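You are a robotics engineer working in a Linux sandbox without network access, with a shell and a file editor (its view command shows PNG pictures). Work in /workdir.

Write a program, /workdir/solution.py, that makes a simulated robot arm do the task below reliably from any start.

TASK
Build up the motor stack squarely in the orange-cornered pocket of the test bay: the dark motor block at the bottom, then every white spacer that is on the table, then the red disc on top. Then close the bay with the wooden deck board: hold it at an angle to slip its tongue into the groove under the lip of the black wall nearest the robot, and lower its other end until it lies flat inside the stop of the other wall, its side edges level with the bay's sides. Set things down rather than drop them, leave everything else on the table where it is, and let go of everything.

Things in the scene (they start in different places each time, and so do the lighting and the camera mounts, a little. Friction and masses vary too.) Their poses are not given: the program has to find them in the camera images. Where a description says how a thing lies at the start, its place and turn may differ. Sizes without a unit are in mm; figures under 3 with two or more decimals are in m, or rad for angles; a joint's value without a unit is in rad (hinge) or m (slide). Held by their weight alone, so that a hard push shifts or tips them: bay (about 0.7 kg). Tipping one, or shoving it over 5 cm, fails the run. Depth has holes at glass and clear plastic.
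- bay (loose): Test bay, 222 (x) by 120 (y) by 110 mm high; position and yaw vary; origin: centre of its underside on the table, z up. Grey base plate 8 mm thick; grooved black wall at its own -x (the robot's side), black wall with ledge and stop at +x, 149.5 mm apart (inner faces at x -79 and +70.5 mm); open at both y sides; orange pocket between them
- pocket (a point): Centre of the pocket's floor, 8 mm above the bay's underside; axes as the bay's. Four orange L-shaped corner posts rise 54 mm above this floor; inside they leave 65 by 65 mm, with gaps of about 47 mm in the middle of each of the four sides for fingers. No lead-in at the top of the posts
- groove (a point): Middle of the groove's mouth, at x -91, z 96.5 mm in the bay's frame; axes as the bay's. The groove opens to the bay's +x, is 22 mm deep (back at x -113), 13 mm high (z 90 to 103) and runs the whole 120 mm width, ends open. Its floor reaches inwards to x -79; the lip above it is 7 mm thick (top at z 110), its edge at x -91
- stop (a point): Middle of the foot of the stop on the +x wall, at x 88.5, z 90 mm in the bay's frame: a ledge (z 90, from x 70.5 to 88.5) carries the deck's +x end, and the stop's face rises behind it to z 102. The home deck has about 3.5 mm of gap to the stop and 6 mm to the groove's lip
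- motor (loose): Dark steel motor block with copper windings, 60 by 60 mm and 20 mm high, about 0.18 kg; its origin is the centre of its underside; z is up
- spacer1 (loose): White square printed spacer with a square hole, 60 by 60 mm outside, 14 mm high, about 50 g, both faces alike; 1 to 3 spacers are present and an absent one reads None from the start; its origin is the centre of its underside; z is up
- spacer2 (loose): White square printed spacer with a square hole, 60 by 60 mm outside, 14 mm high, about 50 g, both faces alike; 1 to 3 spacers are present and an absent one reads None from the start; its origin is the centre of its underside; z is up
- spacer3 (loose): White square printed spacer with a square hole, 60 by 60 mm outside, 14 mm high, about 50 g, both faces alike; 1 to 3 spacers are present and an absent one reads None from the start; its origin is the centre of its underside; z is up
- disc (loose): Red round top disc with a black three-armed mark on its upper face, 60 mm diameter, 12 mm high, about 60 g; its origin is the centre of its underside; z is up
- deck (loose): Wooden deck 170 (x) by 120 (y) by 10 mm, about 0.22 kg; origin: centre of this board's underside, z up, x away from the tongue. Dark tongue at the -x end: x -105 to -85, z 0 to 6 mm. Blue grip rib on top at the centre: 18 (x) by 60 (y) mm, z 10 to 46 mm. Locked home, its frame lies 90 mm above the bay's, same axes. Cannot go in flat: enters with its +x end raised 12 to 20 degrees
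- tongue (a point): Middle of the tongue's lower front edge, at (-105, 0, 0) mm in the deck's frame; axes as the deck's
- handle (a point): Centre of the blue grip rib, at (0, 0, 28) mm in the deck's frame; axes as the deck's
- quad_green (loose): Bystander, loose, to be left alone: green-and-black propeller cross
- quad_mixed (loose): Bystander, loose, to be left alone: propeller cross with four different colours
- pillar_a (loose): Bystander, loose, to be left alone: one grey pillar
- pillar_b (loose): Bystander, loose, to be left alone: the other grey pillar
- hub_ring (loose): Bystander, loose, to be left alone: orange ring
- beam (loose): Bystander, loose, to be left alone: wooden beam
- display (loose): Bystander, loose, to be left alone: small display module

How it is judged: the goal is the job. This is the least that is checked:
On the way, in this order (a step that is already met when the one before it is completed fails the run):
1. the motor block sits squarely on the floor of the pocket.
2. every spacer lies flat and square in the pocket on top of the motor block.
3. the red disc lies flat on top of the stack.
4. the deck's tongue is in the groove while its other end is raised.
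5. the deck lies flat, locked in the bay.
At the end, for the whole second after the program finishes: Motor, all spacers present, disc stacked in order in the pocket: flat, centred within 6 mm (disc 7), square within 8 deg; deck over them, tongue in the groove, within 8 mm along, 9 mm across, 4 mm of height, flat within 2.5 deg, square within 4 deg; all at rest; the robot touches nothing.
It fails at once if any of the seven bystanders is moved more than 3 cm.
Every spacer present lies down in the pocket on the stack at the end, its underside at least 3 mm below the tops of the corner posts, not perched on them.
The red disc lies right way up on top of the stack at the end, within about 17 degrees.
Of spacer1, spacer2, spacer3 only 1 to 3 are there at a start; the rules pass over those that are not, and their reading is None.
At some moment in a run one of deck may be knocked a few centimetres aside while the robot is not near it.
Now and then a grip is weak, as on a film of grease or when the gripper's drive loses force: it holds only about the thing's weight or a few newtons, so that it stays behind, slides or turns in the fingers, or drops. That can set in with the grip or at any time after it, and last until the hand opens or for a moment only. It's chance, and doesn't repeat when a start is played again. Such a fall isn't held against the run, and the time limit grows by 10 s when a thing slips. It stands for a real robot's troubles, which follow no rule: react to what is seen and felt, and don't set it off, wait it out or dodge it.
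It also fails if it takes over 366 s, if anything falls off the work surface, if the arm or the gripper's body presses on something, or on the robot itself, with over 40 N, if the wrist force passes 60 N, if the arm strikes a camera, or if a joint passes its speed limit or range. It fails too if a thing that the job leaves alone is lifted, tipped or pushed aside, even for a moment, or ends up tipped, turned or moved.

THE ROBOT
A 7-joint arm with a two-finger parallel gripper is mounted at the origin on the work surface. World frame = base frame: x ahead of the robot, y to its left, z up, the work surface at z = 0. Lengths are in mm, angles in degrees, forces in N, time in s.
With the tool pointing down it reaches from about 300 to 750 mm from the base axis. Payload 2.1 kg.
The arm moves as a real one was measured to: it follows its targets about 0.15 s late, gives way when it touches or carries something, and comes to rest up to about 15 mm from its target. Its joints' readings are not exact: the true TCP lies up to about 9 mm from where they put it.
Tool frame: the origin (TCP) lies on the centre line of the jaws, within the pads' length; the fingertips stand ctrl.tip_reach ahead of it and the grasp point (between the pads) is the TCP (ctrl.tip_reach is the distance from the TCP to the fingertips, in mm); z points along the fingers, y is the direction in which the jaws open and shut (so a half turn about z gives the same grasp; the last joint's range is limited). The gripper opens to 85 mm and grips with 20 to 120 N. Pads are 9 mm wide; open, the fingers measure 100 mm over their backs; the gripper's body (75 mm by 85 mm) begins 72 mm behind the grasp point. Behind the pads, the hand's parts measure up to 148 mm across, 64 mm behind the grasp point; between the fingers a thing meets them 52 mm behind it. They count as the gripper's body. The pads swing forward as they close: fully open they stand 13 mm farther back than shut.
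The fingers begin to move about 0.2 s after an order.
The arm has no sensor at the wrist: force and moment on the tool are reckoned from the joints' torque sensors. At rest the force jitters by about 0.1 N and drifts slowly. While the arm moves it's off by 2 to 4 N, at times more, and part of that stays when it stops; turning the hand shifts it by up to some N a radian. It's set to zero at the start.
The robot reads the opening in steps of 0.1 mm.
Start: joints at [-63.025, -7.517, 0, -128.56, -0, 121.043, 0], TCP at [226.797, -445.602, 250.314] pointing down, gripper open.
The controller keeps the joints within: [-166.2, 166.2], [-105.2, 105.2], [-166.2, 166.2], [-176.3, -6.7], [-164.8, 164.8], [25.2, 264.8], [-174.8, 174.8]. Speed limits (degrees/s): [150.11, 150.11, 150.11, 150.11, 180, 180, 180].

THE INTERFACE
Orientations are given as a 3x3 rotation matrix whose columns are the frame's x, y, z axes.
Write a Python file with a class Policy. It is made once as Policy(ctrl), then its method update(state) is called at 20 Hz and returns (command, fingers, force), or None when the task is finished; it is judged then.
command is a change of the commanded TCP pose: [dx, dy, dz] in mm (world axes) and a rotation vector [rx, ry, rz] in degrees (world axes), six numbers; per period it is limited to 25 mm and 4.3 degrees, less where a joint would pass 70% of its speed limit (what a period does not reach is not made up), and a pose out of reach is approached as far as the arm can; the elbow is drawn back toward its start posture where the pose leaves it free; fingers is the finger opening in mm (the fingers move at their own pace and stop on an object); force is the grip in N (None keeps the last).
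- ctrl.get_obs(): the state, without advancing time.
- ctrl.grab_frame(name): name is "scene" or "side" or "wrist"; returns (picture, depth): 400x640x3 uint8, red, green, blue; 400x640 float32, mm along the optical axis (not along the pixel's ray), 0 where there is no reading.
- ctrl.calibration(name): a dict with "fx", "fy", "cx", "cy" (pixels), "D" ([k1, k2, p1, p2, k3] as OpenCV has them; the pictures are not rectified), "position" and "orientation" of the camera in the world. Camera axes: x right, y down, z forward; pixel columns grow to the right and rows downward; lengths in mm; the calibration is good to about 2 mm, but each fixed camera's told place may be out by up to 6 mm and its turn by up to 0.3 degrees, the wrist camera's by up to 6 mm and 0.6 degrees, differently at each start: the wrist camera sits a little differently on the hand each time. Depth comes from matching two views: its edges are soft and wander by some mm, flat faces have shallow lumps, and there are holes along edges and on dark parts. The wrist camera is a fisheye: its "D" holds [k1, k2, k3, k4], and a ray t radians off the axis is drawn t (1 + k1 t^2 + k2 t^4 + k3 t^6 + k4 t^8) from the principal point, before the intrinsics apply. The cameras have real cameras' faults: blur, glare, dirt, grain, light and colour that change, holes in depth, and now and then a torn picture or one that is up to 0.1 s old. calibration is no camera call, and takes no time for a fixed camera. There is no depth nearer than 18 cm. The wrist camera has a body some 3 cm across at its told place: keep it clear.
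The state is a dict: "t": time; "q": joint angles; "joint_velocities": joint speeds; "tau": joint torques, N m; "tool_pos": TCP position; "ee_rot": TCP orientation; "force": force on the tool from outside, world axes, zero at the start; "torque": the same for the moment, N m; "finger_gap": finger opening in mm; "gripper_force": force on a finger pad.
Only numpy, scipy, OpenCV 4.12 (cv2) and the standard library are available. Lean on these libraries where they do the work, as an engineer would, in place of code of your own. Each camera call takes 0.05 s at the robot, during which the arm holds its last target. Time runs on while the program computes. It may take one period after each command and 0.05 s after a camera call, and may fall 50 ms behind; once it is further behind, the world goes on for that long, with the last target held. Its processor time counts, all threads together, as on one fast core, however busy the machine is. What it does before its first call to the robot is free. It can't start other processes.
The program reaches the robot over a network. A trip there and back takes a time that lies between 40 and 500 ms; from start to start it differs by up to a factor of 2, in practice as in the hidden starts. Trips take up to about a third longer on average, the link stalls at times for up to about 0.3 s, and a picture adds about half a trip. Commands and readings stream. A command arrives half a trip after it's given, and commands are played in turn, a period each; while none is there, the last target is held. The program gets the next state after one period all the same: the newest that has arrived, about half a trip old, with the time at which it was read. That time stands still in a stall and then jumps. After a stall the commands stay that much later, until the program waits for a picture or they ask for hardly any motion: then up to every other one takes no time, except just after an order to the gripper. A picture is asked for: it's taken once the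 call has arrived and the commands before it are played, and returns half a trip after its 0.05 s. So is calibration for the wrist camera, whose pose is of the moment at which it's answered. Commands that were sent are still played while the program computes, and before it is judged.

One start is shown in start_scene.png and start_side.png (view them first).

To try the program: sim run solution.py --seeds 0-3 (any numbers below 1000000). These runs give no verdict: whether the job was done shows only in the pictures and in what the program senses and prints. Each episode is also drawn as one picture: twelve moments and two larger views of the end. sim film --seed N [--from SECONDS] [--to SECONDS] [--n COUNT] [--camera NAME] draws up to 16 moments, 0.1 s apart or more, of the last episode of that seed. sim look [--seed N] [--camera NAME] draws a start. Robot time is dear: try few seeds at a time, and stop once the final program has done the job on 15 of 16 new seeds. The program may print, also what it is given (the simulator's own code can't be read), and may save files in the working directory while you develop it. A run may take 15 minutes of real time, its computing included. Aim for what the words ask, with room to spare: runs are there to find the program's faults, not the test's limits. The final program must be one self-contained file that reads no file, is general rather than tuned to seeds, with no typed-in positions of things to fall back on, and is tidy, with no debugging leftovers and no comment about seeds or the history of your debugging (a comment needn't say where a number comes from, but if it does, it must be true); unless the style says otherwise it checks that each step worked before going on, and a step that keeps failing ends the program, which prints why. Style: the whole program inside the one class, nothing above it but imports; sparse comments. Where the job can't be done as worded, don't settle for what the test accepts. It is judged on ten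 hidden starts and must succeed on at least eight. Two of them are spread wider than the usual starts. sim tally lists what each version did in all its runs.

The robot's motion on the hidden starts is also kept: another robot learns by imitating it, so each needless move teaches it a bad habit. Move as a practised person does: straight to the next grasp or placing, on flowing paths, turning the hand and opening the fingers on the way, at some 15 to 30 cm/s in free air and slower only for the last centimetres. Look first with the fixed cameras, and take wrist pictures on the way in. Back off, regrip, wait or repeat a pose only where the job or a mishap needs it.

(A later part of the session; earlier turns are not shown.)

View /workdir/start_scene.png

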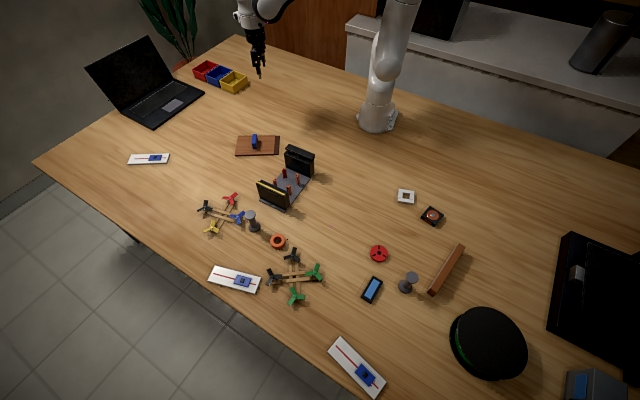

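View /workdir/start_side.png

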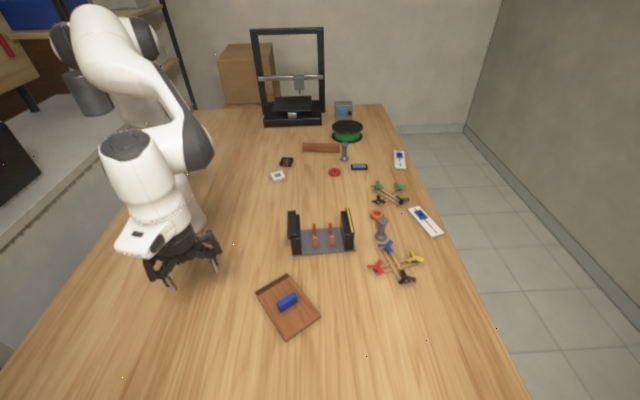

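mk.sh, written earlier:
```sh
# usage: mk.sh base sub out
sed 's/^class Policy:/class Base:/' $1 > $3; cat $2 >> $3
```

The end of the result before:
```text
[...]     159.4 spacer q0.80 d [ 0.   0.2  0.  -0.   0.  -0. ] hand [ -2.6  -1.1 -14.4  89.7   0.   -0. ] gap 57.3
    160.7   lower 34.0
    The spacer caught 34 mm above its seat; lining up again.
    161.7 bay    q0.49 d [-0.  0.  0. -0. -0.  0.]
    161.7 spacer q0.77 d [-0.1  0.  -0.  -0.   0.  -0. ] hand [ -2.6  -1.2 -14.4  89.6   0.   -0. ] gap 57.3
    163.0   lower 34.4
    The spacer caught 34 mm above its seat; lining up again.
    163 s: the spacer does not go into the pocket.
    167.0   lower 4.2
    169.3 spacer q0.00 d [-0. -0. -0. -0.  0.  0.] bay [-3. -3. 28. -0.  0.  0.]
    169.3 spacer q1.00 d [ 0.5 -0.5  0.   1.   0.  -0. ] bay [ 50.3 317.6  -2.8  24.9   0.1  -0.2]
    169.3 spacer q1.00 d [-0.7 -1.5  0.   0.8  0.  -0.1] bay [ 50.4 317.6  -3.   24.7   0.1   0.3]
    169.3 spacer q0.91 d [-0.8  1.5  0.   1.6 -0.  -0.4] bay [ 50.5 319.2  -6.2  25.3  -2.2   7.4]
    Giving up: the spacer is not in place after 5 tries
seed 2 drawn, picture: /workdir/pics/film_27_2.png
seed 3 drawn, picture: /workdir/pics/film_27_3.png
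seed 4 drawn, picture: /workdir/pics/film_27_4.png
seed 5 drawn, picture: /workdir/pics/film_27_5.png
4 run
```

```bash
cd /workdir; rm -f data/cap_*; cat > t6.py <<'E'
import sys,pickle,numpy as np,cv2
from solution import *
from dbg import *
np.set_printoptions(precision=1,suppress=True,linewidth=200)
P=Policy(None);inv=np.linalg.inv;six=lambda T:np.r_[T[:3,3],Rotation.from_matrix(T[:3,:3]).as_euler('ZYX',degrees=True)]
o=[]
for s in sys.argv[1:]:
    L,F=pickle.load(open(f'data/r{s}.pkl','rb'));n=0
    for v,k,T,oth,q,t,g in F:
        B=dict(oth).get('bay')
        if B is None or k=='deck' or v.hand[2,3]>90 or np.linalg.norm((v.hand-B)[:2,3])>20 or n==4:continue
        n+=1;v.image=v.image.astype('f4');c=.25;x,y=np.meshgrid(*[np.arange(-50,50,c)]*2)
        im=cv2.normalize(P.sample(v,P.pixels(v,P.apply(B,np.dstack([x,y,0*x+62]))))[...,::-1]*[110,150,180],None,0,255,cv2.NORM_MINMAX).astype('u1').copy()
        for sd in P.shapes['bay'][1:9]:cv2.polylines(im,[np.round((sd.top[:,:2]+50)/c).astype('i4')],True,(0,255,0))
        cv2.putText(im,f'{s} {t:.0f}',(180,15),0,.5,(255,255,0));o.append(im)
sheet(o,'pics/a.png',4)
E
python3 t6.py 1 2 4
```

View /workdir/pics/a.png

```text
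Traceback (most recent call last):
  File "/workdir/t6.py", line 8, in <module>
    L,F=pickle.load(open(f'data/r{s}.pkl','rb'));n=0
        ~~~~~~~~~~~^^^^^^^^^^^^^^^^^^^^^^^^^^^^^
_pickle.UnpicklingError: pickle data was truncated
```

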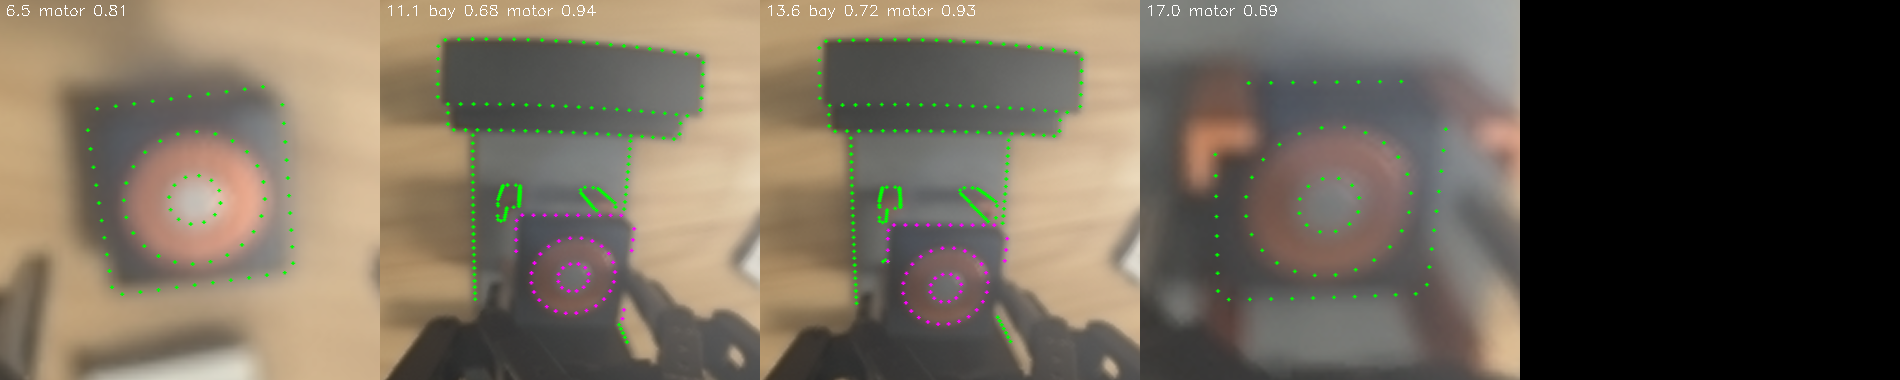

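```bash
cd /workdir; ls -la data/r*; rm data/r4.pkl; python3 t6.py 1 2
```

View /workdir/pics/a.png

```text
-rw-r--r-- 1 agent agent 23584043 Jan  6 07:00 data/r1.pkl
-rw-r--r-- 1 agent agent 67108864 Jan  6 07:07 data/r2.pkl
-rw-r--r-- 1 agent agent 67108864 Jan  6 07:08 data/r3.pkl
-rw-r--r-- 1 agent agent 44347065 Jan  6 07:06 data/r4.pkl
-rw-r--r-- 1 agent agent 67108864 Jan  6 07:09 data/r5.pkl
Traceback (most recent call last):
  File "/workdir/t6.py", line 8, in <module>
    L,F=pickle.load(open(f'data/r{s}.pkl','rb'));n=0
        ~~~~~~~~~~~^^^^^^^^^^^^^^^^^^^^^^^^^^^^^
_pickle.UnpicklingError: pickle data was truncated
```

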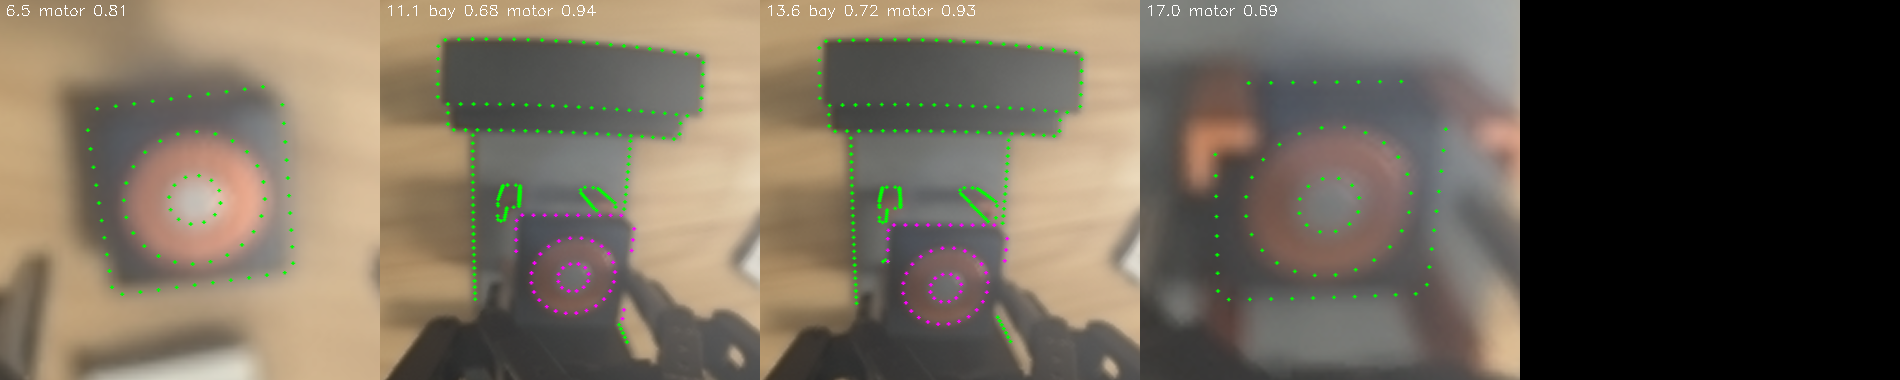

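```bash
cd /workdir; rm data/r[235].pkl; python3 - <<'E'
from ed import edit
edit('solution.py','''        self.carried, self.load, self.held = kind, self.WEIGHT[kind], np.linalg.inv(hand) @ T
''','''        if kind != "deck":
            T = T @ self.pose(yaw=self.heading(np.linalg.inv(T) @ hand))
        self.carried, self.load, self.held = kind, self.WEIGHT[kind], np.linalg.inv(hand) @ T
''')
edit('wrap.txt',"            for f in s.fits:f[0].image=f[0].image.astype('f2');f[0].points=f[0].points.astype('f4')\n","""            s.fits=s.fits[:60]
            for v in {id(f[0]):f[0] for f in s.fits}.values():v.scale=v.image.max((0,1))/255;v.image=np.round(v.image/v.scale).astype('u1');v.points=v.points.astype('f4')
""","        except Exception:","            \n        except Exception:","        s.log.append((st,","        if st['t']>125:r=None;print('DEV CUT')\n        s.log.append((st,")
open('dbg.py','a').write('''
import pickle
def loadr(s):
    L,F=pickle.load(open(f'data/r{s}.pkl','rb'))
    for v in {id(f[0]):f[0] for f in F}.values():v.image=(v.image*getattr(v,'scale',1)).astype('f4')
    return L,F
''')
edit('t6.py',"pickle.load(open(f'data/r{s}.pkl','rb'))","loadr(s)")
edit('show.py',"pickle.load(open(f'data/r{sys.argv[1]}.pkl','rb'))","loadr(sys.argv[1])")
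E
sh mk.sh solution.py wrap.txt dev.py; python3 run.py dev.py 2,4 r | sed 's/  */ /g'; python3 t6.py 1 2 4
```

View /workdir/pics/a.png

```text
seed 2: ran (60.14 s, 1.42 s of it while the program computed)
 peaks (forces smoothed over 0.04 s; joint_speed as a share of its limit): {'wrist_N': 12.5, 'joint_speed': 0.38}
 printed:
 6.1 motor q0.71 d [ 0.1 0.6 -0. -1.9 0. -0. ] bay [-225.1 240.5 -0.1 26. -0. -0. ]
 10.4 bay q0.69 d [ 7. -5.3 -0. -1.4 -0. 0. ]
 10.4 motor q0.96 d [-0.3 0.8 -0. -0. 0. -0. ] hand [ -0.3 0.8 -19.5 -0. 0. -0. ] gap 57.4
 12.8 lower -0.3
 13.6 motor q0.62 d [-0.4 0.3 0. 0.1 -0. 0. ] bay [-0.4 0.3 8. 0.1 -0. 0. ]
 15.9 spacer q1.00 d [-1.2 -1.1 0. -0.1 -0. 0. ] bay [ 15.7 220.9 0. 60.2 -0. -0. ]
 19.8 bay q0.72 d [ 0.1 -0. -0. -0.2 0. 0. ]
 19.8 spacer q1.00 d [-0.1 -0.6 0. -0.2 -0. 0. ] hand [ -0.1 0.2 -17.5 -0.2 -0. 0. ] gap 57.1
 22.0 lower 0.1
 22.8 spacer q0.87 d [ 0.4 -0.7 0. -0.2 -0. -0. ] bay [ 0.4 -0.7 28. -0.2 -0. -0. ]
 25.3 spacer q1.00 d [-2. 0.2 0. 1.5 -0. 0. ] bay [-151. 273.6 -0. 31.9 -0. -0. ]
 29.5 bay q0.73 d [ 0. -0. -0. 0.3 0. -0. ]
 29.5 spacer q0.89 d [-0.3 -0.3 -0. 0.1 0. -0. ] hand [ -0.3 -0. -17.5 0.1 0. -0. ] gap 57.1
 31.5 lower 0.6
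 32.2 spacer q0.96 d [-0.7 0.6 0. 0.1 -0. 0. ] bay [-0.7 0.6 42. 0.1 -0. 0. ]
 35.0 disc q0.91 d [-0.4 0.2 0. -0. -0. 0. ] bay [-22.4 343.2 0. 10.2 -0. -0. ]
 39.2 bay q0.73 d [-0. -0.3 0. -0.1 0. -0. ]
 39.2 disc q0.86 d [ 0.2 0.1 -0. 0. -0. 0. ] hand [ 0.2 0. -17. 0. -0. 0. ] gap 56.6
 40.7 lower 0.1
 41.5 disc q0.57 d [-0.7 -0.2 -0. 0. 0. -0. ] bay [-0.7 -0.2 56. 0. 0. -0. ]
 44.4 deck q0.73 d [-1.5 2.2 0. 4.4 -0. 0. ] bay [ 48.1 -396. 0. -114.3 0. 0. ]
 44.4 deck q0.69 d [-3. 2.1 -0. 4.3 -0. -0. ] bay [ 48.6 -394.9 0. 65.7 -0. -0. ]
 49.8 bay q0.75 d [1.2 9.2 0. 0.1 0. 0. ]
 49.8 deck q0.71 d [-0.6 1.9 -0.4 -0.4 0. 0.8] hand [ 1.9 0.6 -35.4 -90.4 0. 0.8] gap 15.0
 52.0 lower 8.5
 The deck does not lie down; lining up again.
 54.1 bay q0.41 d [-2.7 0.3 0. 0.6 0. -0. ]
 54.1 deck q0.75 d [ 0.3 -0.5 -0.3 0.1 0.1 -0. ] hand [ 1.4 0.4 -35.7 -90.3 0.1 0.8] gap 15.0
 56.8 lower -1.4
 58.5 bay q0.66 d [-0.5 -3.2 0. -0.2 0. 0. ]
 58.5 deck q0.84 d [-1.7 -2.6 -0.5 0.1 0.3 -0.3] bay [-1.1 0.6 89.5 0.3 0.3 -0.3]
 The stack is built and the bay is closed.
seed 4: ran (64.74 s, 1.57 s of it while the program computed)
 peaks (forces smoothed over 0.04 s; joint_speed as a share of its limit): {'wrist_N': 13.6, 'joint_speed': 0.57}
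 printed:
 6.3 motor q0.90 d [-0.3 -0.1 -0. 3.2 -0. 0. ] bay [-89. 297.8 -0. 32.9 -0. 0. ]
 10.2 bay q0.79 d [ 3.7 -2.5 -0. -0.2 -0. 0. ]
 10.2 motor q0.81 d [-2.8 -1.2 -0.1 -0. 0. -0. ] hand [ -2.8 -1.2 -19.6 -0. 0. -0. ] gap 57.1
 12.4 lower 4.3
 The motor caught 4 mm above its seat; lining up again.
 13.8 bay q0.76 d [-0.1 0.3 -0. 0. 0. -0. ]
 13.8 motor q0.81 d [ 0. -0.2 -0. -0. 0. -0. ] hand [ -2.8 -1.4 -19.6 -0.1 0. -0. ] gap 57.1
 16.0 lower 4.5
 The motor caught 4 mm above its seat; lining up again.
 17.4 bay q0.77 d [ 0.4 0.2 0. 0.3 0. -0. ]
 17.4 motor q0.81 d [-0.2 0.1 -0. -0. 0. -0. ] hand [ -3. -1.3 -19.6 -0.1 0. -0. ] gap 57.1
 18.4 lower 58.1
 The motor caught 58 mm above its seat; lining up again.
 19.5 bay q0.80 d [-0.2 -0.4 -0. -0.3 0. -0. ]
 19.5 motor q0.94 d [ 2.1 0.6 -0. 0. 0. -0. ] hand [ -0.9 -0.7 -23.8 -0.1 0. -0. ] gap 57.1
 21.9 lower 0.3
 22.6 motor q0.73 d [-1.9 0.7 -0. 1.1 -0. -0. ] bay [-1.9 0.7 8. 1.1 -0. -0. ]
 24.9 spacer q1.00 d [ 0.8 1.2 0. 2.1 -0. -0. ] bay [-137.4 171.9 0.1 21.9 -0. 0. ]
 28.7 bay q0.87 d [-0.1 0.8 -0. 0.1 -0. -0. ]
 28.7 spacer q0.76 d [-2.7 -1.4 -0. -0. -0. -0. ] hand [ -2.7 -2.1 -17.5 -0. -0. -0. ] gap 57.3
 30.8 lower 2.4
 31.5 spacer q0.83 d [ 0.7 0.7 0. 0. -0. -0. ] bay [ 0.7 0.7 28. 0. -0. -0. ]
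 34.4 spacer q1.00 d [-0.9 0.1 0. 3.4 0. -0. ] bay [-78.7 410.5 0.2 83.1 -0. 0. ]
 39.0 bay q0.81 d [-0. -0.4 -0. 0.1 0. -0. ]
 39.0 spacer q0.65 d [-2.8 -0.3 -0. -0.1 -0. 0. ] hand [ -2.8 -2.4 -17.5 -0.1 -0. 0. ] gap 59.2
 41.1 lower -1.5
 41.8 spacer q0.80 d [ 1.5 1.5 0. 0.3 -0. -0. ] bay [ 1.5 1.5 42. 0.3 -0. -0. ]
 44.3 disc q0.81 d [ 1.7 -0.7 0. -0.1 -0. 0. ] bay [ 22. 331.1 0.2 9.5 -0. 0. ]
 48.2 bay q0.79 d [ 0.5 0.2 -0. 0.3 -0. -0. ]
 48.2 disc q0.86 d [-3.1 1.5 -0. 0. 0. -0. ] hand [ -3.1 -0.9 -17. 0. 0. -0. ] gap 57.0
 49.6 lower 2.9
 50.3 disc q0.67 d [ 0.7 -0.2 -0. 0. 0. -0. ] bay [ 0.7 -0.2 56. 0. 0. -0. ]
 53.7 deck q0.89 d [-0.1 1.2 0. 0.6 -0. 0. ] bay [ -41.6 -487.3 -0.1 -80. 0. -0. ]
 53.7 deck q0.54 d [11.2 -1.1 0. 0.4 -0. -0. ] bay [ -44.4 -471.4 -0.1 99.8 -0. -0. ]
 59.0 bay q0.79 d [ 3.8 -0.1 -0. 0.1 -0. -0. ]
 59.0 deck q0.56 d [ 0. 1.2 -0.1 -0.1 -0. 1. ] hand [ 1.2 -0.9 -35.1 -90.1 -0. 1. ] gap 15.3
 61.5 lower -0.3
 63.1 bay q0.74 d [-0. 0. 0. -0.3 0. -0. ]
 63.1 deck q0.82 d [-1.6 -1.9 -0.4 0. -0.1 -0.1] bay [-1.6 -1.9 89.6 0.4 -0.1 -0.1]
 The stack is built and the bay is closed.
seed 2 drawn, picture: /workdir/pics/film_29_2.png
seed 4 drawn, picture: /workdir/pics/film_29_4.png
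2 run
```

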